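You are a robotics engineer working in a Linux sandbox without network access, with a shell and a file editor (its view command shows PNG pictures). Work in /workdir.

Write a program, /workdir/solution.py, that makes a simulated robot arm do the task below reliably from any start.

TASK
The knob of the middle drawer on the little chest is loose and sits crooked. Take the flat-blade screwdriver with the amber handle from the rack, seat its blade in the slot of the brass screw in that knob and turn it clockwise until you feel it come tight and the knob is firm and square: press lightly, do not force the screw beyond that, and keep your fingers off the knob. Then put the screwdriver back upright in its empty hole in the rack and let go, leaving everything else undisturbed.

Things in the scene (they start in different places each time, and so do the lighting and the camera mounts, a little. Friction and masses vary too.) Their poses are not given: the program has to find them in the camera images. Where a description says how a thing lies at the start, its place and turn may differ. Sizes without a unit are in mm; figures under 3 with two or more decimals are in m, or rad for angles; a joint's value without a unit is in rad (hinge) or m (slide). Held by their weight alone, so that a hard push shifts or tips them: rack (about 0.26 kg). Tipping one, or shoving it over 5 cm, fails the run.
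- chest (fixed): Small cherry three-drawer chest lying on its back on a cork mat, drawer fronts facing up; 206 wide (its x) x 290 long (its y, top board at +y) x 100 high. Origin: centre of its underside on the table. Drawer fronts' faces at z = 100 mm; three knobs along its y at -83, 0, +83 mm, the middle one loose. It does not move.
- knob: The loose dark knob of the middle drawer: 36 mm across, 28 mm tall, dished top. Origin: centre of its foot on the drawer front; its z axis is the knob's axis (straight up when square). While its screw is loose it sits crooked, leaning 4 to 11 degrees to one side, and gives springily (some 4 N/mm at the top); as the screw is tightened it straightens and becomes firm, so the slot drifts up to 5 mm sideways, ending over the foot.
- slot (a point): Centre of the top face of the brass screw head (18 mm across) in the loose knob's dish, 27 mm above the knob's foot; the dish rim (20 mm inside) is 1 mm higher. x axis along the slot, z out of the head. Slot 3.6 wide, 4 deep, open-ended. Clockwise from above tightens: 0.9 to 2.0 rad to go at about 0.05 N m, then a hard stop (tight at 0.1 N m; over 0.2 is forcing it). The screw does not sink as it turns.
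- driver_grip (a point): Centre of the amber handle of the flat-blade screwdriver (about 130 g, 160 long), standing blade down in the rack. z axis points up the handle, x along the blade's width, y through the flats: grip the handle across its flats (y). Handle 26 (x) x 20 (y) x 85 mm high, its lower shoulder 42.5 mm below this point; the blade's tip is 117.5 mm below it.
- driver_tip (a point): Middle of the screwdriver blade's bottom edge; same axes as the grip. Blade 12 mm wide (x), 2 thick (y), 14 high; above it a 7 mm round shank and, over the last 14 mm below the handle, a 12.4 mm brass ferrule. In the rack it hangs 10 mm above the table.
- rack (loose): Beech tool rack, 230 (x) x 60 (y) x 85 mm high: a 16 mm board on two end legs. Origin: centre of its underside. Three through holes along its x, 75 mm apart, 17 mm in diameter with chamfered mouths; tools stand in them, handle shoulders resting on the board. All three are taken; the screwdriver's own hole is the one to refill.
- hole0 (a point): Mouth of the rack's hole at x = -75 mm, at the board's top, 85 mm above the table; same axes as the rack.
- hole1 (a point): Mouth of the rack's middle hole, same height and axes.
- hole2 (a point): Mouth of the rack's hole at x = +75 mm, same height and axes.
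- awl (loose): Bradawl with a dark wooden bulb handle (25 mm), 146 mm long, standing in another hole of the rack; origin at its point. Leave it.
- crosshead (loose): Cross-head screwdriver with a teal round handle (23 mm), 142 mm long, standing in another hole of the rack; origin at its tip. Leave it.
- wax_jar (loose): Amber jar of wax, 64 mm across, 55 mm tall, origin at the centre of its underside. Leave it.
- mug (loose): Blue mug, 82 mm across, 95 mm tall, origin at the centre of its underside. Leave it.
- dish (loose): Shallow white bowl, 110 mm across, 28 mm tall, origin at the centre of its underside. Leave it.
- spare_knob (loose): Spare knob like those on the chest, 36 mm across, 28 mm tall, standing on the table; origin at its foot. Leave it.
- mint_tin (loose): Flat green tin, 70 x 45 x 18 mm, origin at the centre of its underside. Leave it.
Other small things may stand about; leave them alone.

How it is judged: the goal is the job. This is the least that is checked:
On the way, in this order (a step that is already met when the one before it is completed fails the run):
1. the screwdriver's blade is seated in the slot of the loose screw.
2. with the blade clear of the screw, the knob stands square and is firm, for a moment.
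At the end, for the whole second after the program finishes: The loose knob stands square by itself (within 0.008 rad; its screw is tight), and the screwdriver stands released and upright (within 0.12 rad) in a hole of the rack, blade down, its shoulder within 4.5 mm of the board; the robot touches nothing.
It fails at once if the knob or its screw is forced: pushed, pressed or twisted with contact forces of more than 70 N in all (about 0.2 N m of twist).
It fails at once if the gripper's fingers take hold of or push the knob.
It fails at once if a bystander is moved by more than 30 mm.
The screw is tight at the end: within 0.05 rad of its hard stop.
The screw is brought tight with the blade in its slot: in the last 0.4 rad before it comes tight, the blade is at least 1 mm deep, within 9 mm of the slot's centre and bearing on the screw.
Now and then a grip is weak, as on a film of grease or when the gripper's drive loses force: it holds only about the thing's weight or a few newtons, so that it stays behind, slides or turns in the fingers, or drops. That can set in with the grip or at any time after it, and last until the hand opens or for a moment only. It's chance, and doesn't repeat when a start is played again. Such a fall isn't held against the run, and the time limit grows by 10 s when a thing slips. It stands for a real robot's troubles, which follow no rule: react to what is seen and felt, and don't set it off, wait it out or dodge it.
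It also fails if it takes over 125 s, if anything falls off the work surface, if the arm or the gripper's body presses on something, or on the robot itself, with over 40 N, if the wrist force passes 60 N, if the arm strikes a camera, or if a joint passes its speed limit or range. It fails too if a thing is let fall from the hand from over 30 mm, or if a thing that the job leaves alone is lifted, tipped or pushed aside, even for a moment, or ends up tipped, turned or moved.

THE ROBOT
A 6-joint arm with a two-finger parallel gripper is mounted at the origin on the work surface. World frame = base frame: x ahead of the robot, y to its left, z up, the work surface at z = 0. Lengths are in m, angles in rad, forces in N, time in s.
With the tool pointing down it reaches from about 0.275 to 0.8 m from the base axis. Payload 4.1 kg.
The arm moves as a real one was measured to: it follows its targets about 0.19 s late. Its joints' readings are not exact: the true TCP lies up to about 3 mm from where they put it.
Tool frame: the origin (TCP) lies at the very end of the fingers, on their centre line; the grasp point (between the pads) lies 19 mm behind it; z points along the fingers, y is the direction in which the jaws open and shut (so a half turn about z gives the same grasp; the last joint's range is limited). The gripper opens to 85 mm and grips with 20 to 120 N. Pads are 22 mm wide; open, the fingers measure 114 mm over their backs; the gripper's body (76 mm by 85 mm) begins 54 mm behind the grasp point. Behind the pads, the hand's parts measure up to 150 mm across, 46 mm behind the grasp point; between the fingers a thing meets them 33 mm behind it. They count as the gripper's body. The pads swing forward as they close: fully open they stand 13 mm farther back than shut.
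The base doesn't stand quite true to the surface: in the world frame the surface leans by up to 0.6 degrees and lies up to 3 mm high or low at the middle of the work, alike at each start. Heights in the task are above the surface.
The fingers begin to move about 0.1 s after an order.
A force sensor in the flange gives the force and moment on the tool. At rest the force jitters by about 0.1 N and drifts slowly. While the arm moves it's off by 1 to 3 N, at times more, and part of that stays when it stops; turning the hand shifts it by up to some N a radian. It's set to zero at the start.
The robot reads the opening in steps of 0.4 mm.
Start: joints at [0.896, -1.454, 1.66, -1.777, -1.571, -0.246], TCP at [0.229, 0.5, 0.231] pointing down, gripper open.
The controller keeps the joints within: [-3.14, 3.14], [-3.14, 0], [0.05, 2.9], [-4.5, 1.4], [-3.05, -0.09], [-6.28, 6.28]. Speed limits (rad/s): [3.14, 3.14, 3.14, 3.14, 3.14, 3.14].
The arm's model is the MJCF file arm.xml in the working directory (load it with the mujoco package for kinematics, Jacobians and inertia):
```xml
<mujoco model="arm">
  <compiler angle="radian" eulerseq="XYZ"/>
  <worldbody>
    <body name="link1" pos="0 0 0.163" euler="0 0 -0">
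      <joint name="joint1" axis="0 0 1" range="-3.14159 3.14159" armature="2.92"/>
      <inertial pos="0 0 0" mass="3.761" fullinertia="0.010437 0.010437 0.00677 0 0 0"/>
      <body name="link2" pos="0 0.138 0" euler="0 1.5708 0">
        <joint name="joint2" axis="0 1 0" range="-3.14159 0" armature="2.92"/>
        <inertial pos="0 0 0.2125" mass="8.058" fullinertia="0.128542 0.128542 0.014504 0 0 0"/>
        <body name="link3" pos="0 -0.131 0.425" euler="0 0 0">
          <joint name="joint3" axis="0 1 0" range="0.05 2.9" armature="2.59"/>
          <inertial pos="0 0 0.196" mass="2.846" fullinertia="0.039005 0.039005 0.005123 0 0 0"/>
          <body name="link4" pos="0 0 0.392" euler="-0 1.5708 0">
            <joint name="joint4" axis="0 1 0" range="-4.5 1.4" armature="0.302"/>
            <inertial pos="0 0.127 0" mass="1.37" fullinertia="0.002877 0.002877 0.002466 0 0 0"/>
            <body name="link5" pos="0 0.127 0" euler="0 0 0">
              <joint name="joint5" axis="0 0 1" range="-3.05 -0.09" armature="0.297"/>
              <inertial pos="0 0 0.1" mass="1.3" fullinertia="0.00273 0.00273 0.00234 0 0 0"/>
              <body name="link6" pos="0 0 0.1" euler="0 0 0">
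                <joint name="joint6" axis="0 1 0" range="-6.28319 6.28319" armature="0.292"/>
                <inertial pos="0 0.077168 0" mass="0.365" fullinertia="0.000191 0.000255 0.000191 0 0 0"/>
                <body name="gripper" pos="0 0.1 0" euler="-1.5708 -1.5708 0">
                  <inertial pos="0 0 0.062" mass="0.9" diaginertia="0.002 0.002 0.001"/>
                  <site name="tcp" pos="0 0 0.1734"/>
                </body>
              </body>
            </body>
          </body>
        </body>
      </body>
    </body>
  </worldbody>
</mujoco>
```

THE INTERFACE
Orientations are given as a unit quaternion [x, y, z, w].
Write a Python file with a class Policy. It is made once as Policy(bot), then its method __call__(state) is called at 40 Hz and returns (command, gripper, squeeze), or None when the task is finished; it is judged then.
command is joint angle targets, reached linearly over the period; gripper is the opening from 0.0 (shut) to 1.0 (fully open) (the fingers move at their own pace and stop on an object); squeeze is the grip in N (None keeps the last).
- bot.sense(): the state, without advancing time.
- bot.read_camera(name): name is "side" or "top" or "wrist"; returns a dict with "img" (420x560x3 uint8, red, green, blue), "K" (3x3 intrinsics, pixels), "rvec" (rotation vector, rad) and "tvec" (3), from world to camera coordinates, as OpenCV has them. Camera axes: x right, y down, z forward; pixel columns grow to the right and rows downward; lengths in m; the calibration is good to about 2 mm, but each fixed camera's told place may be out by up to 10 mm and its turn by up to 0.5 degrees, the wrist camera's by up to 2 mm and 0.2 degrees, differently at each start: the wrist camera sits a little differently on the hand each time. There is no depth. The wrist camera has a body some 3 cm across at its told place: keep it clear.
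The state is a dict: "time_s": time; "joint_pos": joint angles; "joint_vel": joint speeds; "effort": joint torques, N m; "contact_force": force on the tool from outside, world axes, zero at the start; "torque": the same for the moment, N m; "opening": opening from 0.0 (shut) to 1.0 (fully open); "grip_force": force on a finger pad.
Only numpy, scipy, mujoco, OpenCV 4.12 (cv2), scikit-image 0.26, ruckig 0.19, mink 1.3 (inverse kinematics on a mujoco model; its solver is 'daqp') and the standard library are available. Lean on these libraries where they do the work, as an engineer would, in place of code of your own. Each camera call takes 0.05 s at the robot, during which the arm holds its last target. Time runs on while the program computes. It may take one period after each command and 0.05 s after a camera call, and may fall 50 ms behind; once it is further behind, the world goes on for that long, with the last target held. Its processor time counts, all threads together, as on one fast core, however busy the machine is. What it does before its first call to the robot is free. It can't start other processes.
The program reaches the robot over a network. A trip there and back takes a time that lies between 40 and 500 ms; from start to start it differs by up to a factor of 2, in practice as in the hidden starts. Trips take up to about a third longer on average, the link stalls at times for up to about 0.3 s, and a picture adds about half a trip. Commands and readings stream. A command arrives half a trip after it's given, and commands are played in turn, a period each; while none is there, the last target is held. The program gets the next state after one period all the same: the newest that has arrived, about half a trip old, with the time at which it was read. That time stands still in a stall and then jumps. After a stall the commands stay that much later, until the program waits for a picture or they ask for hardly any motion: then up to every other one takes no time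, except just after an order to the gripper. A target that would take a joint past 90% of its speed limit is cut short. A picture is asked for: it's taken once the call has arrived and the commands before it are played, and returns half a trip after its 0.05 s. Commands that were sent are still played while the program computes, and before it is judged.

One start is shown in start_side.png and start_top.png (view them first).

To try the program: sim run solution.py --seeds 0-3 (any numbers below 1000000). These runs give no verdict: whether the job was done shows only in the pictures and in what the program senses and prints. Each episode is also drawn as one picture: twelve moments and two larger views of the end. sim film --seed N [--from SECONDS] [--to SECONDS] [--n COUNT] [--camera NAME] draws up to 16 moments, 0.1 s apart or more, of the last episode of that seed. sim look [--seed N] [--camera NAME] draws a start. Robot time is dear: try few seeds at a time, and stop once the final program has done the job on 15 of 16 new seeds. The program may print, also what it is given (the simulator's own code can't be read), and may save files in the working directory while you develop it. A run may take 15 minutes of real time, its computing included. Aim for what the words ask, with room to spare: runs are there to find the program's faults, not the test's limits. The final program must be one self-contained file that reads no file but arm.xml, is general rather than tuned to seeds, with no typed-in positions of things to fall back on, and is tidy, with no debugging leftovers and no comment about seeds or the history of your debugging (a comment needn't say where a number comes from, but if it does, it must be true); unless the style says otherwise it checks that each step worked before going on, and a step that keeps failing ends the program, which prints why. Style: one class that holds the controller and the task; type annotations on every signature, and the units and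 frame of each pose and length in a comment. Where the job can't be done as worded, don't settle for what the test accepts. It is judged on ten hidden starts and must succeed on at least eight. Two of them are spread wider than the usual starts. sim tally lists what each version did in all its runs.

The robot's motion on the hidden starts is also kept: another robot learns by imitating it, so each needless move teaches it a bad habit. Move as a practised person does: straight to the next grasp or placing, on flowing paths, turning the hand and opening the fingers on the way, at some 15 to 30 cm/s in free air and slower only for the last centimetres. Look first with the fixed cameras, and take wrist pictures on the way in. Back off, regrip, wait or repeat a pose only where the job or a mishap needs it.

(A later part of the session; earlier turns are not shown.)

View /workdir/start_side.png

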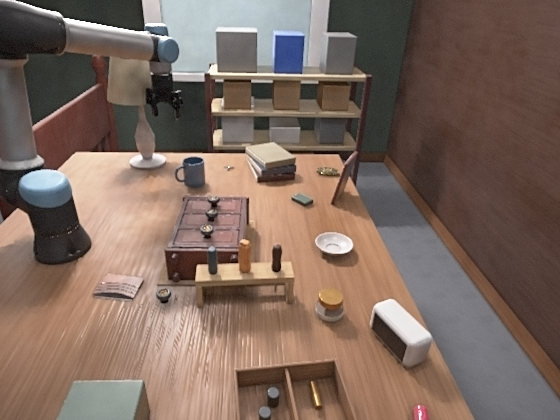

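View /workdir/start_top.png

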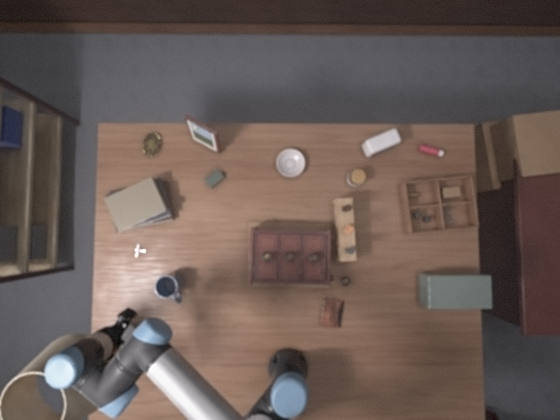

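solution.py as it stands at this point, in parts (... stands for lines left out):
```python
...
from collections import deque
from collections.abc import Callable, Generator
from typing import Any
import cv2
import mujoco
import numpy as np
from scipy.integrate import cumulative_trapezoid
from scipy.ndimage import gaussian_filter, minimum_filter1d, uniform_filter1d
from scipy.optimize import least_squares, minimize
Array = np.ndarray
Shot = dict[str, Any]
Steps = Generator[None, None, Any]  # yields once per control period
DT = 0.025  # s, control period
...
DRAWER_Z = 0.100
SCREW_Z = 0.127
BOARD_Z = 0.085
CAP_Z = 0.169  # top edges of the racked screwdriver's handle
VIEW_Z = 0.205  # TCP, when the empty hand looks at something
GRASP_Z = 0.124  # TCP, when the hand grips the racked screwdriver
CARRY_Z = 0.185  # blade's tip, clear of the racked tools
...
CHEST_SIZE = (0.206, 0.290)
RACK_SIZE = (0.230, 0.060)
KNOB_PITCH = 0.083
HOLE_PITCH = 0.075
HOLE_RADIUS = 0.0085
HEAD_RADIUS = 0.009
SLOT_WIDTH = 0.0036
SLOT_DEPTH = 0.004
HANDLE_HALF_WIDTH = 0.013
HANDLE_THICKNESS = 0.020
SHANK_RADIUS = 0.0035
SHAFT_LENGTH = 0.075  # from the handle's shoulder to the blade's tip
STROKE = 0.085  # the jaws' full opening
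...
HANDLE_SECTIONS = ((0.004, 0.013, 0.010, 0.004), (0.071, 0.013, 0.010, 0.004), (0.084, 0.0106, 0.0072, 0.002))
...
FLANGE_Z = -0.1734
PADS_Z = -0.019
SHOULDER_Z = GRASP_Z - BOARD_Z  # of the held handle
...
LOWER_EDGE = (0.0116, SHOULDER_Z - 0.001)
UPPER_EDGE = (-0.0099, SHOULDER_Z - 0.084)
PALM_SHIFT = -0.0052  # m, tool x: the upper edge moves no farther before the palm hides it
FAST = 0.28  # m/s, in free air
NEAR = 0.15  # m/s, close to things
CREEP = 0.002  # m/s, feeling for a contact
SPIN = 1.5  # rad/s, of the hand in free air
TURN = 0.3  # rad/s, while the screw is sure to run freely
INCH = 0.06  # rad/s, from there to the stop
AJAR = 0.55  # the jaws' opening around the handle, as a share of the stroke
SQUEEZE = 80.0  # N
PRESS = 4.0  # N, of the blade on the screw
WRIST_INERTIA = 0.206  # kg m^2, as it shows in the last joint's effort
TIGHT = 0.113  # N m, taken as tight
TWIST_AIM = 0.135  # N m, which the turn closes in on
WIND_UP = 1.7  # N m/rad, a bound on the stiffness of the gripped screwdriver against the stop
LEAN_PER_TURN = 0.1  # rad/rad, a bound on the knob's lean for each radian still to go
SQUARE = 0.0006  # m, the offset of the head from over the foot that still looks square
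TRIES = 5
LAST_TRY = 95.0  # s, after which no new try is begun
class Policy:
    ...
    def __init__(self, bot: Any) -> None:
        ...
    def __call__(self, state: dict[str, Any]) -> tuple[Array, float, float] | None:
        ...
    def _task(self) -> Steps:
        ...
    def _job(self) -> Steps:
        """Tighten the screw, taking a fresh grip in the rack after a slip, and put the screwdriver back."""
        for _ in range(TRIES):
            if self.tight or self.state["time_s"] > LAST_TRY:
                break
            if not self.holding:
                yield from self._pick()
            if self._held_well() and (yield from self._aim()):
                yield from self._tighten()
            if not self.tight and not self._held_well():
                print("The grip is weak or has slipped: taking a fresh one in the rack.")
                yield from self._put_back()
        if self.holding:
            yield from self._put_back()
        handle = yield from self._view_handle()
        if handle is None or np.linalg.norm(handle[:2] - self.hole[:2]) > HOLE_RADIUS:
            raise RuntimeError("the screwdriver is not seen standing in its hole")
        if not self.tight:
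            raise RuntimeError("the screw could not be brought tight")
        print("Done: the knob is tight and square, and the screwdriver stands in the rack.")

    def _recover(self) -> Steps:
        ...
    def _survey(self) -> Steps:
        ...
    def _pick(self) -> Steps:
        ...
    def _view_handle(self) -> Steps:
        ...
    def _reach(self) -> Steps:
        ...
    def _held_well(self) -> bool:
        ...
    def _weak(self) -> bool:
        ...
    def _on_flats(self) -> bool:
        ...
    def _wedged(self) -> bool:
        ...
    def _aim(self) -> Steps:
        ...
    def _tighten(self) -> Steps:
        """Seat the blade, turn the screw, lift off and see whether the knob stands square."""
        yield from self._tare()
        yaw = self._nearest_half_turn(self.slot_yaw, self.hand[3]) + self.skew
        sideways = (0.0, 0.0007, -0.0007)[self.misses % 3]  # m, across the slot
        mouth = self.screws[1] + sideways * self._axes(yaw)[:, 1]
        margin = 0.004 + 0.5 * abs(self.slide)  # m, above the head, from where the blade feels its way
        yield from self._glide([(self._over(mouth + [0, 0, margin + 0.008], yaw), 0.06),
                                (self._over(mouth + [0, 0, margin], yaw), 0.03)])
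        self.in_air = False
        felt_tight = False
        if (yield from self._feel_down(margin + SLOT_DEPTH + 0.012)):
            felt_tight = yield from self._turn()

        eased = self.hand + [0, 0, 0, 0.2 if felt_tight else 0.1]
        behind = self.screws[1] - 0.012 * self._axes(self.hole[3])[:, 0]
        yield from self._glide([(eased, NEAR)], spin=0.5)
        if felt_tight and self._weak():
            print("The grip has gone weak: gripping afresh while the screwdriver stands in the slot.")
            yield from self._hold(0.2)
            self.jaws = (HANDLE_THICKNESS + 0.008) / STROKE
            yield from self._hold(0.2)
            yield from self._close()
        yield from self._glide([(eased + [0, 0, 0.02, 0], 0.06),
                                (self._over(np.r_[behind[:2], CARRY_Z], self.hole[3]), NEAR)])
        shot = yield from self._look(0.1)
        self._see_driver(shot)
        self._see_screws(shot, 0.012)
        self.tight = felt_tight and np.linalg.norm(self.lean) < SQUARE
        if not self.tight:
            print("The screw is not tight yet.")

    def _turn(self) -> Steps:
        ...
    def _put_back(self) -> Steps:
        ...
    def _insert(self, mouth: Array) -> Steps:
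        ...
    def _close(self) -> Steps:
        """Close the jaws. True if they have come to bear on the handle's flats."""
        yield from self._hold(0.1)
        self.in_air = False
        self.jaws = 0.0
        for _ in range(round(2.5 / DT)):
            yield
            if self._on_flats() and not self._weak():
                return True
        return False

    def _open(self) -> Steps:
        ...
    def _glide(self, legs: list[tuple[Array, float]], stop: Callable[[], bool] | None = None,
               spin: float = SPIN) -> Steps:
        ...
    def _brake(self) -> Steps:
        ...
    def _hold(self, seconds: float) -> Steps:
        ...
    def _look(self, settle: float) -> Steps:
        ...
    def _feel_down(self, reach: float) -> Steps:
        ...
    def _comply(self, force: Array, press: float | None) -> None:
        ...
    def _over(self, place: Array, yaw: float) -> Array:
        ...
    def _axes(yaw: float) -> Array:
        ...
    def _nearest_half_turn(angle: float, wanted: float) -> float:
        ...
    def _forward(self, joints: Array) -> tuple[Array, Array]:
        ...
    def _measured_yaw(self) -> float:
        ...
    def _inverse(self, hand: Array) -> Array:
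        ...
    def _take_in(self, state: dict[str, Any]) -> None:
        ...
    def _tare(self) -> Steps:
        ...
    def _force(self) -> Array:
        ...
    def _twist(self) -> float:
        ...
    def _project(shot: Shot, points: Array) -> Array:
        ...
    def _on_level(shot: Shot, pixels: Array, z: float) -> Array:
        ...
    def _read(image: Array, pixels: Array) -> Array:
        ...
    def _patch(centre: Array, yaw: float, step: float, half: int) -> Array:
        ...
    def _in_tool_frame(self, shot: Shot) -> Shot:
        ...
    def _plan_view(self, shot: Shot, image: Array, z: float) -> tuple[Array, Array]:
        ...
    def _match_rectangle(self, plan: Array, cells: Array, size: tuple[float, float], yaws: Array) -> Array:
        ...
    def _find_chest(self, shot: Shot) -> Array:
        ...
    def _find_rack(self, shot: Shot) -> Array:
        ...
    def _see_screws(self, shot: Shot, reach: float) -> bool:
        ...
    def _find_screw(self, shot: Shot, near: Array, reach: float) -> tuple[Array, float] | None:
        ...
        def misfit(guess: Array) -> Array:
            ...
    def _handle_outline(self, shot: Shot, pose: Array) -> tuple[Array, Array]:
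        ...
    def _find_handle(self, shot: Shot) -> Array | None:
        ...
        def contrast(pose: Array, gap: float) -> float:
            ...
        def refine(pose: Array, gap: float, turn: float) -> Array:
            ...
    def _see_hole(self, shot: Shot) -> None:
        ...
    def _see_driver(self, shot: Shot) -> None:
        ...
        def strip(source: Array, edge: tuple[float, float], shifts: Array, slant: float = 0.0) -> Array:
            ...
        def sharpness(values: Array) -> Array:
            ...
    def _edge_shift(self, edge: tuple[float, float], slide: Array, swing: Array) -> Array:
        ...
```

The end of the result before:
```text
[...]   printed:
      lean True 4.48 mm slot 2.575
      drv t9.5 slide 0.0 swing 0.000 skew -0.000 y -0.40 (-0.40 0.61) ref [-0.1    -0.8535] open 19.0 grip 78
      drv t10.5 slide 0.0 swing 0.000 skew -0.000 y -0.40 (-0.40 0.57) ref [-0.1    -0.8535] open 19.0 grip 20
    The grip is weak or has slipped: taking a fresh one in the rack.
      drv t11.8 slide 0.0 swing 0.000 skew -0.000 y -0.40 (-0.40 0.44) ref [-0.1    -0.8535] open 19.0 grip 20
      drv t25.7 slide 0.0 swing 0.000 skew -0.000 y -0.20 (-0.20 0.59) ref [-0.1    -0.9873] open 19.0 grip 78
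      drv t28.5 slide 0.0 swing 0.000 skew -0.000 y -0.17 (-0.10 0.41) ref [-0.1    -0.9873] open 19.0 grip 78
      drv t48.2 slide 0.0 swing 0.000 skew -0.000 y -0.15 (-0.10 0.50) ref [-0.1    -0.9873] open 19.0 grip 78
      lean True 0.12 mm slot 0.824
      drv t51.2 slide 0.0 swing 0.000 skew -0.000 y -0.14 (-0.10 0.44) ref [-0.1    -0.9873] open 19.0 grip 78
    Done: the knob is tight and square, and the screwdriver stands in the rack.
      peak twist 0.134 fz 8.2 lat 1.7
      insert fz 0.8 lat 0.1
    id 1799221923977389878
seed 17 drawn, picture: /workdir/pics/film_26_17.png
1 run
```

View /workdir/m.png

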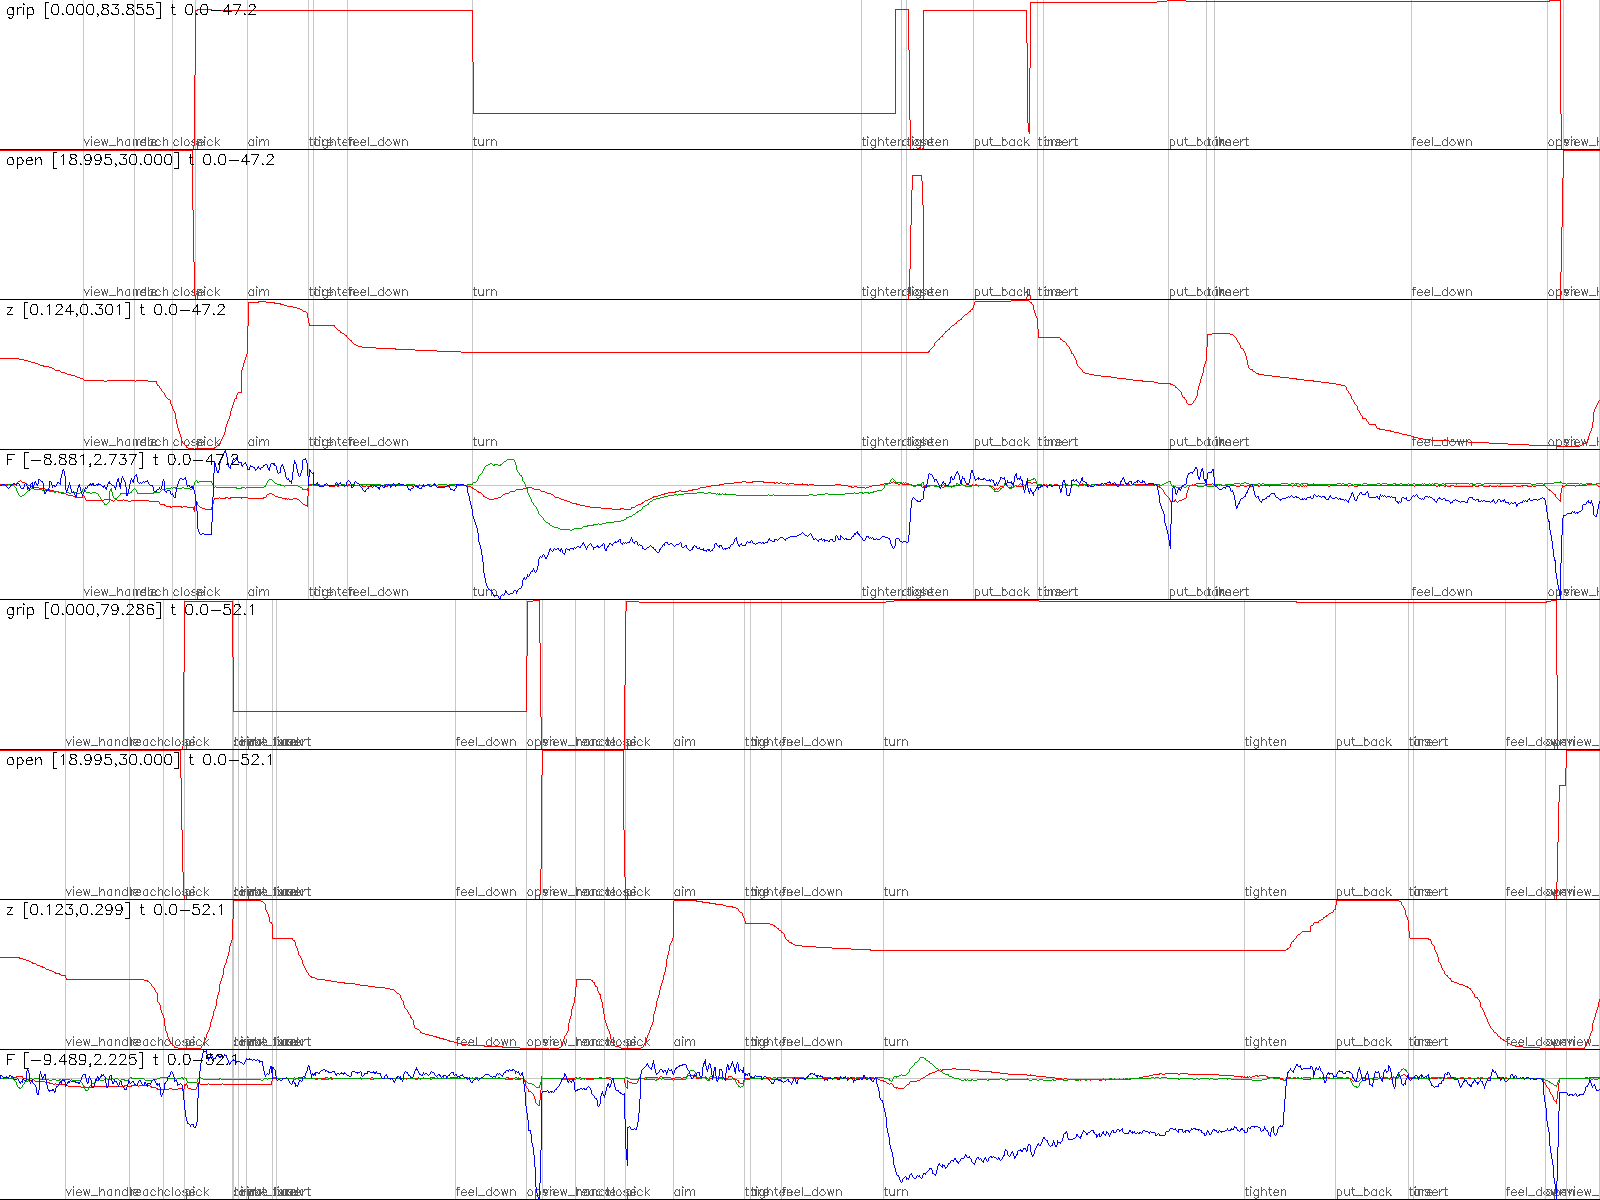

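```bash
cd /workdir; python - <<'E'
s=open('solution.py').read()
def rep(a,b):
    global s
    assert s.count(a)==1,(s.count(a),a); s=s.replace(a,b)
rep("        self.jaws = 0.0\n","        self.jaws = 0.0\n        yield from self._hold(0.4)  # no reading can show the new grip sooner\n")
rep('''        if not self.tight:
            print("The screw is not tight yet.")''','''        offset = np.linalg.norm(self.lean) * 1e3
        print(f"The screw is {'tight' if self.tight else 'not tight yet'}; its head is {offset:.1f} mm off centre.")''')
open('solution.py','w').write(s)
E
cat solution.py; awk 'length>120{print FILENAME": "FNR}' solution.py
```

```text
"""Tighten the loose drawer knob with the flat-blade screwdriver and put the screwdriver back.

Lengths are in m, angles in rad, forces in N, moments in N m and times in s.
World frame: the robot's base. Tool frame: origin at the TCP, z along the fingers, y across the jaws.
The hand always points down, so a hand pose is [x, y, z, yaw]: the TCP and the heading of the tool's
x axis, world frame. A shot is a camera's dict: "img", "K", "rvec", "tvec".
"""
from collections import deque
from collections.abc import Callable, Generator
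from typing import Any

import cv2
import mujoco
import numpy as np
from scipy.integrate import cumulative_trapezoid
from scipy.ndimage import gaussian_filter, minimum_filter1d, uniform_filter1d
from scipy.optimize import least_squares, minimize

Array = np.ndarray
Shot = dict[str, Any]
Steps = Generator[None, None, Any]  # yields once per control period

DT = 0.025  # s, control period

# Heights above the work surface, m.
DRAWER_Z = 0.100
SCREW_Z = 0.127
BOARD_Z = 0.085
CAP_Z = 0.169  # top edges of the racked screwdriver's handle
VIEW_Z = 0.205  # TCP, when the empty hand looks at something
GRASP_Z = 0.124  # TCP, when the hand grips the racked screwdriver
CARRY_Z = 0.185  # blade's tip, clear of the racked tools

# Sizes, m.
CHEST_SIZE = (0.206, 0.290)
RACK_SIZE = (0.230, 0.060)
KNOB_PITCH = 0.083
HOLE_PITCH = 0.075
HOLE_RADIUS = 0.0085
HEAD_RADIUS = 0.009
SLOT_WIDTH = 0.0036
SLOT_DEPTH = 0.004
HANDLE_HALF_WIDTH = 0.013
HANDLE_THICKNESS = 0.020
SHANK_RADIUS = 0.0035
SHAFT_LENGTH = 0.075  # from the handle's shoulder to the blade's tip
STROKE = 0.085  # the jaws' full opening
# The handle's cross-sections: height above its shoulder, half width, half thickness, corner cut.
HANDLE_SECTIONS = ((0.004, 0.013, 0.010, 0.004), (0.071, 0.013, 0.010, 0.004), (0.084, 0.0106, 0.0072, 0.002))

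# Places on the tool's z axis, m, tool frame.
FLANGE_Z = -0.1734
PADS_Z = -0.019
SHOULDER_Z = GRASP_Z - BOARD_Z  # of the held handle

# Edges of the held handle that the wrist camera sees: x and z, m, tool frame.
LOWER_EDGE = (0.0116, SHOULDER_Z - 0.001)
UPPER_EDGE = (-0.0099, SHOULDER_Z - 0.084)
PALM_SHIFT = -0.0052  # m, tool x: the upper edge moves no farther before the palm hides it

FAST = 0.28  # m/s, in free air
NEAR = 0.15  # m/s, close to things
CREEP = 0.002  # m/s, feeling for a contact
SPIN = 1.5  # rad/s, of the hand in free air
TURN = 0.3  # rad/s, while the screw is sure to run freely
INCH = 0.06  # rad/s, from there to the stop
AJAR = 0.55  # the jaws' opening around the handle, as a share of the stroke
SQUEEZE = 80.0  # N
PRESS = 4.0  # N, of the blade on the screw

WRIST_INERTIA = 0.206  # kg m^2, as it shows in the last joint's effort
TIGHT = 0.113  # N m, taken as tight
TWIST_AIM = 0.135  # N m, which the turn closes in on
WIND_UP = 1.7  # N m/rad, a bound on the stiffness of the gripped screwdriver against the stop
LEAN_PER_TURN = 0.1  # rad/rad, a bound on the knob's lean for each radian still to go
SQUARE = 0.0006  # m, the offset of the head from over the foot that still looks square
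TRIES = 5
LAST_TRY = 95.0  # s, after which no new try is begun


class Policy:
    """The controller and the task. The task is a generator that is advanced once per period."""

    def __init__(self, bot: Any) -> None:
        self.model = mujoco.MjModel.from_xml_path("arm.xml")
        self.data = mujoco.MjData(self.model)
        self.bot = bot
        self.state = bot.sense()
        self.joints = np.array(self.state["joint_pos"])  # rad, the last targets
        rotation, position = self._forward(self.joints)
        self.hand = np.r_[position, np.arctan2(rotation[1, 0], rotation[0, 0])]  # commanded hand pose
        self.stride = np.zeros(4)  # its change in the last period
        self.jaws = 1.0  # commanded opening, as a share of the stroke
        self.stale = 0  # periods since the last new reading

        self.wrenches: deque[Array] = deque(maxlen=12)  # newest [force, moment] readings, tool frame
        self.spins: deque[Array] = deque(maxlen=36)  # newest [time, last joint's effort and speed, moment about z]
        self.in_air = True
        self.air_wrenches: list[Array] = []  # all those read with nothing touched
        self.zero = np.zeros(6)  # the reading that counts as no load
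        self.lever = 0.0  # m, along the tool's z: from the flange to where the sensor's error acts

        self.mount: Shot = {}  # the wrist camera, posed in the tool frame
        self.screws = np.zeros((3, 3))  # m, world: the three screw heads, the loose one in the middle
        self.slot_yaw = 0.0  # rad, world
        self.lean = np.zeros(2)  # m, world x and y: the loose head's offset from over its foot
        self.hole = np.zeros(4)  # m and rad, world: mouth of the screwdriver's hole, and the hand's yaw there

        self.holding = False
        self.wary = False  # whether something has gone amiss since the screwdriver was picked up
        self.tip = np.zeros(3)  # m, tool frame: the held blade's tip, as the wrist camera sees it
        self.slide = 0.0  # m, how far the handle has slid out of the fingers
        self.swing = 0.0  # rad, how far it has swung between the pads, tip towards the tool's +x
        self.skew = 0.0  # rad, how far it is turned about the tool's z
        self.first_edges: Array | None = None  # m, tool x: shifts of the handle's two edges when first lifted
        self.shank_sights: list[tuple[float, float]] = []  # the shank's y (m, tool frame) and its contrast

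        self.tight = False
        self.misses = 0
        self.losses = 0
        self.steps = self._task()

    def __call__(self, state: dict[str, Any]) -> tuple[Array, float, float] | None:
        self._take_in(state)
        if self.holding and state["opening"] * STROKE < 0.5 * HANDLE_THICKNESS:
            self.holding = False
            self.steps = self._recover()
        self.wary = self.wary or self._weak()
        before = self.hand.copy()
        try:
            next(self.steps)
        except StopIteration:
            return None
        except RuntimeError as reason:
            print(f"Stopped: {reason}.")
            return None
        self.stride = self.hand - before
        self.joints = self._inverse(self.hand)
        return self.joints, self.jaws, SQUEEZE

    # ------------------------------------------------------------------ the task

    def _task(self) -> Steps:
        yield from self._survey()
        yield from self._job()

    def _job(self) -> Steps:
        """Tighten the screw, taking a fresh grip in the rack after a slip, and put the screwdriver back."""
        for _ in range(TRIES):
            if self.tight or self.state["time_s"] > LAST_TRY:
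                break
            if not self.holding:
                yield from self._pick()
            if self._held_well() and (yield from self._aim()):
                yield from self._tighten()
            if not self.tight and not self._held_well():
                print("The grip is weak or has slipped: taking a fresh one in the rack.")
                yield from self._put_back()
        if self.holding:
            yield from self._put_back()
        handle = yield from self._view_handle()
        if handle is None or np.linalg.norm(handle[:2] - self.hole[:2]) > HOLE_RADIUS:
            raise RuntimeError("the screwdriver is not seen standing in its hole")
        if not self.tight:
            raise RuntimeError("the screw could not be brought tight")
        print("Done: the knob is tight and square, and the screwdriver stands in the rack.")

    def _recover(self) -> Steps:
        """The fingers have closed on nothing: stop, and go on from wherever the screwdriver is."""
        print("The screwdriver has slipped out of the fingers.")
        self.losses += 1
        if self.losses >= TRIES:
            raise RuntimeError("the screwdriver keeps slipping out of the fingers")
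        yield from self._brake()
        self.jaws = AJAR
        yield from self._job()

    def _survey(self) -> Steps:
        """Find the chest and the rack from above, and look at the screws on the way to the rack."""
        self.mount = self._in_tool_frame(self.bot.read_camera("wrist"))
        top = self.bot.read_camera("top")
        chest, self.hole = self._find_chest(top), self._find_rack(top)
        self.screws = np.r_[chest[:2], SCREW_Z] + np.outer([-1, 0, 1], self._axes(chest[2])[:, 1] * KNOB_PITCH)
        self.jaws = AJAR
        yield from self._glide([(np.r_[chest[:2], VIEW_Z, chest[2]], FAST)])
        if not self._see_screws((yield from self._look(0.1)), 0.035):
            raise RuntimeError("the middle knob's screw is not to be seen")
        self.hole[:2] += self.screws[1, :2] - chest[:2]  # the top camera's error is much the same there

    def _pick(self) -> Steps:
        """Grip the racked screwdriver across its flats, lift it clear and see how it is held."""
        yield from self._reach()
        for _ in range(TRIES):
            if not (yield from self._close()):
                yield from self._open()
                yield from self._reach()
                continue
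            self.holding, self.wary = True, False
            self.tip = np.array([0.0, 0.0, SHOULDER_Z + SHAFT_LENGTH])
            self.first_edges, self.shank_sights = None, []
            lift = [(self._over(np.r_[self.hole[:2], CARRY_Z], self.hole[3]), NEAR)]
            if (yield from self._glide(lift, stop=lambda: self._weak() and self.hand[2] < GRASP_Z + 0.045)):
                self.in_air = True
                self._see_driver((yield from self._look(0.0)))
                return
            print("The grip has gone weak with the blade still in the rack: gripping afresh.")
            yield from self._brake()
            self._see_driver((yield from self._look(0.15)))
            yield from self._tare()
            yield from self._glide([(np.r_[self.hole[:2], GRASP_Z + max(self.slide, 0) + 0.002, self.hole[3]], 0.06)])
            yield from self._feel_down(0.004)
            yield from self._open()
            yield from self._glide([(np.r_[self.hole[:2], GRASP_Z, self.hole[3]], 0.06)])
        raise RuntimeError("the fingers do not get a firm grip on the handle's flats")

    def _view_handle(self) -> Steps:
        """Look down at the screwdriver's hole with the empty hand; the pose of the handle, if it stands there."""
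        rise = np.r_[self.hand[:2], max(self.hand[2], VIEW_Z), self.hand[3]]
        yield from self._glide([(rise, NEAR), (np.r_[self.hole[:2], VIEW_Z, self.hole[3]], FAST)])
        return self._find_handle((yield from self._look(0.15)))

    def _reach(self) -> Steps:
        """Lower the open fingers around the handle of the racked screwdriver."""
        handle = yield from self._view_handle()
        if handle is None:
            raise RuntimeError("the screwdriver is not seen standing in the rack")
        self.hole = handle
        yield from self._glide([(np.r_[handle[:2], VIEW_Z - 0.02, handle[3]], NEAR),
                                (np.r_[handle[:2], GRASP_Z, handle[3]], NEAR)])

    def _held_well(self) -> bool:
        """Whether the screwdriver is gripped firmly, and about as it was picked up."""
        shifted = abs(self.slide) > 0.008 or abs(self.swing) > 0.05 or abs(self.skew) > 0.2
        return self._on_flats() and not self._weak() and not shifted

    def _weak(self) -> bool:
        return self.state["grip_force"] < 0.6 * SQUEEZE

    def _on_flats(self) -> bool:
        return abs(self.state["opening"] * STROKE - HANDLE_THICKNESS) < 0.002

    def _wedged(self) -> bool:
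        """Whether the jaws stand wider than a firm grip on the flats would leave them."""
        return self.state["opening"] * STROKE > HANDLE_THICKNESS - 0.0005

    def _aim(self) -> Steps:
        """Bring the blade over the slot, a little behind it, and see both in one picture. True if all is well."""
        yaw = self._nearest_half_turn(self.slot_yaw, self.hole[3] + 0.9)
        place = self.screws[1] - 0.012 * self._axes(yaw)[:, 0]
        legs = [(self._over(np.r_[place[:2], CARRY_Z - 0.01], yaw), FAST), (self._over(place + [0, 0, 0.03], yaw), NEAR)]
        arrived = yield from self._glide(legs, stop=lambda: self._weak() or not self._on_flats())
        if not arrived:
            yield from self._brake()
        shot = yield from self._look(0.25)
        self._see_driver(shot)
        if not arrived:
            return False
        screw = self._find_screw(shot, self.screws[1], 0.01)
        if screw is None:
            print("The screw is hard to make out from here: going by the earlier picture.")
        else:
            self.screws[1], self.slot_yaw = screw
        return self._held_well()

    def _tighten(self) -> Steps:
        """Seat the blade, turn the screw, lift off and see whether the knob stands square."""
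        yield from self._tare()
        yaw = self._nearest_half_turn(self.slot_yaw, self.hand[3]) + self.skew
        sideways = (0.0, 0.0007, -0.0007)[self.misses % 3]  # m, across the slot
        mouth = self.screws[1] + sideways * self._axes(yaw)[:, 1]
        margin = 0.004 + 0.5 * abs(self.slide)  # m, above the head, from where the blade feels its way
        yield from self._glide([(self._over(mouth + [0, 0, margin + 0.008], yaw), 0.06),
                                (self._over(mouth + [0, 0, margin], yaw), 0.03)])
        self.in_air = False
        felt_tight = False
        if (yield from self._feel_down(margin + SLOT_DEPTH + 0.012)):
            felt_tight = yield from self._turn()

        eased = self.hand + [0, 0, 0, 0.2 if felt_tight else 0.1]
        behind = self.screws[1] - 0.012 * self._axes(self.hole[3])[:, 0]
        yield from self._glide([(eased, NEAR)], spin=0.5)
        if felt_tight and self._weak():
            print("The grip has gone weak: gripping afresh while the screwdriver stands in the slot.")
            yield from self._hold(0.2)
            self.jaws = (HANDLE_THICKNESS + 0.008) / STROKE
            yield from self._hold(0.2)
            yield from self._close()
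        yield from self._glide([(eased + [0, 0, 0.02, 0], 0.06),
                                (self._over(np.r_[behind[:2], CARRY_Z], self.hole[3]), NEAR)])
        shot = yield from self._look(0.1)
        self._see_driver(shot)
        self._see_screws(shot, 0.012)
        self.tight = felt_tight and np.linalg.norm(self.lean) < SQUARE
        offset = np.linalg.norm(self.lean) * 1e3
        print(f"The screw is {'tight' if self.tight else 'not tight yet'}; its head is {offset:.1f} mm off centre.")

    def _turn(self) -> Steps:
        """Turn clockwise under a light press. True once the screw has come tight.

        The knob's lean tells how far the screw is sure to run freely. Beyond that, the target leads the
        measured angle by no more than would wind the twist up to TWIST_AIM, however late the readings are.
        """
        start = self.hand[3]
        to_go = np.linalg.norm(self.lean) / (SCREW_Z - DRAWER_Z) / LEAN_PER_TURN  # rad, at least
< truncated lines 305-571 >
...nner = np.clip(0.5 - outside, 0, 1)
            surround = np.clip(4.5 - outside, 0, 1) - inner
            scores.append(cv2.filter2D(plan, -1, inner / inner.sum() - surround / surround.sum()))
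        return np.array(scores) * (cells[..., 0] > 0.24) * (np.hypot(cells[..., 0], cells[..., 1]) < 0.82)

    def _find_chest(self, shot: Shot) -> Array:
        """The chest's [x, y, yaw], world frame: a cherry-coloured rectangle."""
        red, green, blue = np.log(shot["img"] + 8.0).transpose(2, 0, 1)
        plan, cells = self._plan_view(shot, np.minimum(red + blue - 2 * green, red - green), DRAWER_Z)
        yaws = np.radians(np.arange(-90, 90, 5))
        scores = self._match_rectangle(plan, cells, CHEST_SIZE, yaws)
        if scores.max() < 0.05:
            raise RuntimeError("the chest is not to be seen")
        k, i, j = np.unravel_index(scores.argmax(), scores.shape)
        return np.r_[cells[i, j, :2], yaws[k]]

    def _find_rack(self, shot: Shot) -> Array:
        """[x, y, z, yaw] of the screwdriver's hole, world frame: a pale board with an amber, a teal and a dark spot."""
        red, green, blue = np.log(shot["img"] + 8.0).transpose(2, 0, 1)
        beech = green - 2 * np.maximum(red + blue - 2 * green, -0.1) + 2 * np.minimum(red - blue - 0.25, 0)
        plan, cells = self._plan_view(shot, beech, BOARD_Z)
        yaws = np.radians(np.arange(-90, 90, 5))
        boards = self._match_rectangle(plan, cells, RACK_SIZE, yaws)
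        k, i, j = np.nonzero(boards > 0.3 * boards.max())
        offsets = np.array([[-1], [0], [1]]) * HOLE_PITCH / 0.005
        rows = np.clip(np.rint(i + offsets * np.cos(yaws[k])).astype(int), 0, plan.shape[0] - 1)
        columns = np.clip(np.rint(j + offsets * np.sin(yaws[k])).astype(int), 0, plan.shape[1] - 1)
        spots = []
        for colour, z in ((2.5 * red - green - blue, 0.15), (blue - 1.5 * red, 0.125), (-green, 0.125)):
            view, _ = self._plan_view(shot, colour, z)
            spot = cv2.dilate(gaussian_filter(view, 1) - gaussian_filter(view, 4), np.ones((2, 2)))
            spots.append(np.clip(spot[rows, columns], 0, 0.3))
        amber, teal, dark = spots
        others = np.maximum(np.roll(teal, 1, 0) * np.roll(dark, 2, 0), np.roll(teal, 2, 0) * np.roll(dark, 1, 0))
        scores = (np.minimum(boards[k, i, j], 0.35) * amber * others) ** 0.25
        if scores.size == 0 or scores.max() < 0.12:
            raise RuntimeError("the rack with its tools is not to be seen")
        hole, n = np.unravel_index(scores.argmax(), scores.shape)
        return np.r_[cells[rows[hole, n], columns[hole, n]], yaws[k[n]]]

    # ------------------------------------------------------------------ the wrist camera

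    def _see_screws(self, shot: Shot, reach: float) -> bool:
        """Locate the screws, each within `reach` m of where it was. True if the middle one is seen.

        The knob's lean follows from all three, and is taken as none if one of them is not seen.
        """
        found = [self._find_screw(shot, near, reach) for near in self.screws]
        self.lean = np.zeros(2)
        if found[1] is None:
            return False
        self.screws[1], self.slot_yaw = found[1]
        if found[0] is not None and found[2] is not None:
            self.screws[0], self.screws[2] = found[0][0], found[2][0]
            self.lean = (self.screws[1] - self.screws[::2].mean(0))[:2]
        return True

    def _find_screw(self, shot: Shot, near: Array, reach: float) -> tuple[Array, float] | None:
        """Centre (m) and slot heading (rad), world frame, of the brass head within `reach` m of `near`."""
        image = shot["img"].astype(np.float32)
        brass = np.minimum(image[..., 0], image[..., 1]) - image[..., 2]
        cells = self._patch(near, 0.0, 0.0005, round(reach / 0.0005) + 26)
        radius = np.linalg.norm(self._patch(np.zeros(3), 0.0, 0.0005, 26), axis=-1)
        disc, ring = radius < HEAD_RADIUS, (radius > 0.010) & (radius < 0.013)
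        kernel = (disc / disc.sum() - ring / ring.sum()).astype(np.float32)
        match = cv2.matchTemplate(self._read(brass, self._project(shot, cells)), kernel, cv2.TM_CCORR)
        centre = cells[26:, 26:][np.unravel_index(match.argmax(), match.shape)]

        pixels = np.rint(self._project(shot, centre)) + np.mgrid[-30:31, -30:31].transpose(1, 2, 0)
        places = (self._on_level(shot, pixels, SCREW_Z) - centre)[..., :2]
        close = np.linalg.norm(places, axis=-1) < 0.0115
        places = places[close] * 1e3
        values = self._read(image @ np.float32([1, 1, -1]), pixels)[close]

        def misfit(guess: Array) -> Array:
            """Residuals of a slotted disc: centre (mm), heading (rad) and scale."""
            local = (places - guess[:2]) / guess[3]
            across = abs(local @ [-np.sin(guess[2]), np.cos(guess[2])])
            head = 0.5 + 0.5 * np.tanh((HEAD_RADIUS * 1e3 - np.hypot(*local.T)) / 0.8)
            slot = 0.5 + 0.5 * np.tanh((SLOT_WIDTH * 500 - across) / 0.8)
            parts = np.c_[np.ones_like(head), head, head * slot]
            return parts @ np.linalg.lstsq(parts, values, rcond=None)[0] - values

        starts = [np.array([0.0, 0.0, heading, 1.0]) for heading in np.arange(18) * np.pi / 18]
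        fit = least_squares(misfit, min(starts, key=lambda guess: np.var(misfit(guess))), max_nfev=15)
        if match.max() < 12 or np.var(fit.fun) > 0.3 * np.var(values) or abs(fit.x[3] - 1) > 0.15:
            return None
        return centre + np.r_[fit.x[:2] * 1e-3, 0.0], float(fit.x[2])

    def _handle_outline(self, shot: Shot, pose: Array) -> tuple[Array, Array]:
        """Pixels on the outline of an upright handle with its shoulder at `pose`, and the outward normals."""
        corners = np.array([[sx * a, sy * b, -z] for z, hx, hy, cut in HANDLE_SECTIONS
                            for sx in (-1, 1) for sy in (-1, 1) for a, b in ((hx, hy - cut), (hx - cut, hy))])
        hull = cv2.convexHull(self._project(shot, corners @ self._axes(pose[3]) + pose[:3]))[:, 0]
        sides = np.roll(hull, -1, axis=0) - hull
        lengths = np.hypot(*sides.T)
        ends = np.cumsum(lengths)
        along = (np.arange(120) + 0.5) / 120 * ends[-1]
        k = np.searchsorted(ends, along)
        heading = sides[k] / lengths[k, None]
        return hull[k] + heading * (along - ends[k] + lengths[k])[:, None], heading[:, ::-1] * [1, -1]

    def _find_handle(self, shot: Shot) -> Array | None:
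        """[x, y, z, yaw] of the racked handle's shoulder, world frame, if it stands near its hole."""
        image = shot["img"].astype(np.float32)
        logs = np.log(image + 4)
        amber = logs @ np.float32([1.2, -0.6, -0.6]) + (image[..., 0] - image[..., 2]) / 250
        amber = cv2.GaussianBlur(amber, (0, 0), 0.8)

        def contrast(pose: Array, gap: float) -> float:
            pixels, normals = self._handle_outline(shot, pose)
            steps = gap * np.arange(1, 4)[:, None, None] * normals
            return np.tanh((self._read(amber, pixels - steps) - self._read(amber, pixels + steps)).mean(0) / 0.3).mean()

        def refine(pose: Array, gap: float, turn: float) -> Array:
            scale = np.array([[0.002, 0, 0, 0], [0, 0.002, 0, 0], [0, 0, 0, turn]])
            options = {"initial_simplex": np.eye(4, 3, -1), "xatol": 0.05, "fatol": 2e-3}
            best = minimize(lambda x: -contrast(pose + x @ scale, gap), np.zeros(3), method="Nelder-Mead", options=options)
            return pose + best.x @ scale

        guesses = []
        for yaw in self.hole[3] + np.arange(-4, 4) * np.pi / 8:
            pixels, _ = self._handle_outline(shot, np.r_[self.hole[:3], yaw])
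            middle = pixels.mean(0)
            shape = cv2.fillConvexPoly(np.zeros((161, 161), np.float32), np.rint(pixels - middle + 80).astype(np.int32), 1)
            inner, outer = shape - cv2.erode(shape, np.ones((15, 15))), cv2.dilate(shape, np.ones((11, 11))) - shape
            window = cv2.getRectSubPix(amber, (301, 301), tuple(map(float, middle)))
            match = cv2.matchTemplate(window, inner / inner.sum() - outer / outer.sum(), cv2.TM_CCORR)
            _, score, _, shift = cv2.minMaxLoc(match)
            waist = self._project(shot, self.hole[:3] + [0, 0, 0.05]) + shift - 70
            guesses.append((score, np.r_[self._on_level(shot, waist, BOARD_Z + 0.05)[:2], BOARD_Z, yaw]))
        guesses.sort(key=lambda guess: -guess[0])
        pose = max((refine(refine(guess, 2, 0.15), 1, 0.15) for _, guess in guesses[:4]), key=lambda p: contrast(p, 1))
        if contrast(pose, 1) < 0.3:
            return None

        # The outline tells the yaw only roughly; the straight edges of the handle's top tell it well.
        u, v = abs(np.mgrid[-60:61, -60:61]) * 0.00025
        top = ((u < 0.0075) & (v < 0.0085)) | ((u < 0.0125) & (v < 0.0045))
        turns = np.linspace(-0.4, 0.4, 161)
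        for _ in range(2):
            cells = self._patch(np.r_[pose[:2], CAP_Z], pose[3], 0.00025, 60)
            du, dv = np.gradient(cv2.GaussianBlur(self._read(logs, self._project(shot, cells)), (0, 0), 2), axis=(0, 1))
            edges = ((du + 1j * dv) ** 2).sum(-1)[top]
            votes = np.exp(-0.5 * ((np.angle(edges ** 2) / 4 - turns[:, None]) / 0.07) ** 2) @ np.sqrt(abs(edges))
            pose[3] += turns[votes.argmax()]
        pose[3] = self._nearest_half_turn(pose[3], self.hole[3])
        return refine(pose, 1, 0.0)

    def _see_hole(self, shot: Shot) -> None:
        """Update the empty hole's place from its rim on the camera's side, which stands against the dark bore."""
        bore = np.r_[self.hole[:2], BOARD_Z - 0.002]
        cells = self._patch(bore, self.hand[3], 0.00025, 84)
        view = self._read(np.log(shot["img"][..., 1] + 8.0), self._project(shot, cells))
        u, v = np.mgrid[-44:45, -44:45] * 0.00025
        beyond = np.hypot(u, v) - HOLE_RADIUS
        kernel = beyond * np.exp(-0.5 * (beyond / 0.0008) ** 2) * (u > -0.001)
        kernel = np.where(kernel > 0, kernel / kernel[kernel > 0].sum(), -kernel / kernel[kernel < 0].sum())
        match = cv2.matchTemplate(view, kernel.astype(np.float32), cv2.TM_CCORR)
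        if match.max() > 0.15:
            shift = (cells[44:, 44:][np.unravel_index(match.argmax(), match.shape)] - bore)[:2]
            # Shading pulls the rim a little aside, so a small shift counts only by half.
            self.hole[:2] += shift * (0.5 if np.linalg.norm(shift) < 0.004 else 0.8)

    def _see_driver(self, shot: Shot) -> None:
        """Update the pose of the held screwdriver from the two ends of its handle and the sides of its shank."""
        image = shot["img"].astype(np.float32)
        logs = np.log(image + 16)
        richness = (image[..., 0] - image[..., 2]) / (image[..., 0] + image[..., 2] + 30)

        def strip(source: Array, edge: tuple[float, float], shifts: Array, slant: float = 0.0) -> Array:
            """Values along lines across the handle, one for each shift in x from `edge`."""
            y, x = np.meshgrid(np.linspace(-0.0055, 0.0055, 15), shifts, indexing="ij")
            points = np.stack([edge[0] + x + slant * y, y + self.tip[1], edge[1] + 0 * y], -1)
            return self._read(source, self._project(self.mount, points))

        def sharpness(values: Array) -> Array:
            return np.sqrt(np.linalg.norm(np.roll(values, -4, 1) - np.roll(values, 4, 1), axis=-1)).mean(0)

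        # The lower edge is a step where a long run of rich amber ends.
        shifts = np.arange(-0.027, 0.022, 0.00015)
        rich = uniform_filter1d(strip(richness, LOWER_EDGE, shifts).mean(0), 14)
        inside = np.roll(minimum_filter1d(rich, 60), 40)
        ending = np.clip(inside - np.roll(rich, -14), 0.005, 0.05) * np.clip(inside - 0.15, 0, 0.1)
        scores = (sharpness(strip(logs, LOWER_EDGE, shifts)) * ending)[72:-14]
        shifts = shifts[72 + scores.argmax()] + np.arange(-44, 45) * 0.00005
        slants = np.arange(-0.4, 0.41, 0.02) if self._wedged() else np.zeros(1)
        warmth = np.array([strip(image[..., 0] - image[..., 2], LOWER_EDGE, shifts, slant).mean(0) for slant in slants])
        drops = warmth[:, :-28] - warmth[:, 28:]
        k, n = np.unravel_index(drops.argmax(), drops.shape)
        lower, self.skew = shifts[14 + n], -slants[k]

        # Many mixes of a slide and a swing put that edge there; the handle's top tells them apart.
        origin = np.zeros(2) if self.first_edges is None else self.first_edges
        slides, swings = np.arange(-0.006, 0.04, 0.0001), np.arange(-0.4, 0.4, 0.002)
        swings = swings[abs(self._edge_shift(LOWER_EDGE, slides[:, None], swings) + origin[0] - lower).argmin(1)]
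        uppers = self._edge_shift(UPPER_EDGE, slides, swings) + origin[1]
        shifts = np.arange(-0.025, 0.045, 0.00015)
        inside = np.roll(minimum_filter1d(strip(richness, UPPER_EDGE, shifts).mean(0), 30), -22)
        possible = (inside > 0.05) & (shifts > PALM_SHIFT)
        scores = np.interp(uppers, shifts, sharpness(strip(logs, UPPER_EDGE, shifts)) * possible)
        best = (scores * np.exp(-abs(swings) / 0.2)).argmax()
        if self.first_edges is None:  # small shifts at first sight are the camera's own
            self.first_edges = np.array([lower, np.clip(uppers[best], -0.002, 0.002)]) * (abs(lower) < 0.0013)
        moved = abs(lower - self.first_edges[0]) > 0.00055
        self.slide, self.swing = (slides[best], swings[best]) if moved else (0.0, 0.0)
        reach = SHOULDER_Z + SHAFT_LENGTH - PADS_Z + self.slide
        self.tip[[0, 2]] = reach * np.sin(self.swing), PADS_Z + reach * np.cos(self.swing)

        # The blade lies midway between the shank's two sides.
        along, y = np.meshgrid(reach - np.linspace(0.043, 0.019, 16), np.arange(-68, 69) * 1e-4, indexing="ij")
        points = np.stack([along * np.sin(self.swing), y, PADS_Z + along * np.cos(self.swing)], -1)
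        profile = self._read(logs, self._project(self.mount, points)).mean(0)
        steps = np.linalg.norm(profile[8:] - profile[:-8], axis=1)
        span = round(2 * SHANK_RADIUS / 1e-4) - 2
        both = np.sqrt(steps[span:] * steps[:-span])
        self.shank_sights.append((y[0, 4 + span // 2 + both.argmax()], both.max()))
        places, contrasts = np.transpose(self.shank_sights)
        self.tip[1] = np.average(places, weights=contrasts ** 2 + 1e-6)

    def _edge_shift(self, edge: tuple[float, float], slide: Array, swing: Array) -> Array:
        """How far (m, tool x) a slide (m) and a swing (rad) of the handle seem to move `edge` on its own level."""
        eye = -self.mount["tvec"] @ cv2.Rodrigues(self.mount["rvec"])[0]
        along = edge[1] - PADS_Z + slide
        x = edge[0] * np.cos(swing) + along * np.sin(swing)
        z = PADS_Z - edge[0] * np.sin(swing) + along * np.cos(swing)
        return eye[0] + (x - eye[0]) * (edge[1] - eye[2]) / (z - eye[2]) - edge[0]
solution.py: 250
solution.py: 490
solution.py: 688
solution.py: 695
```

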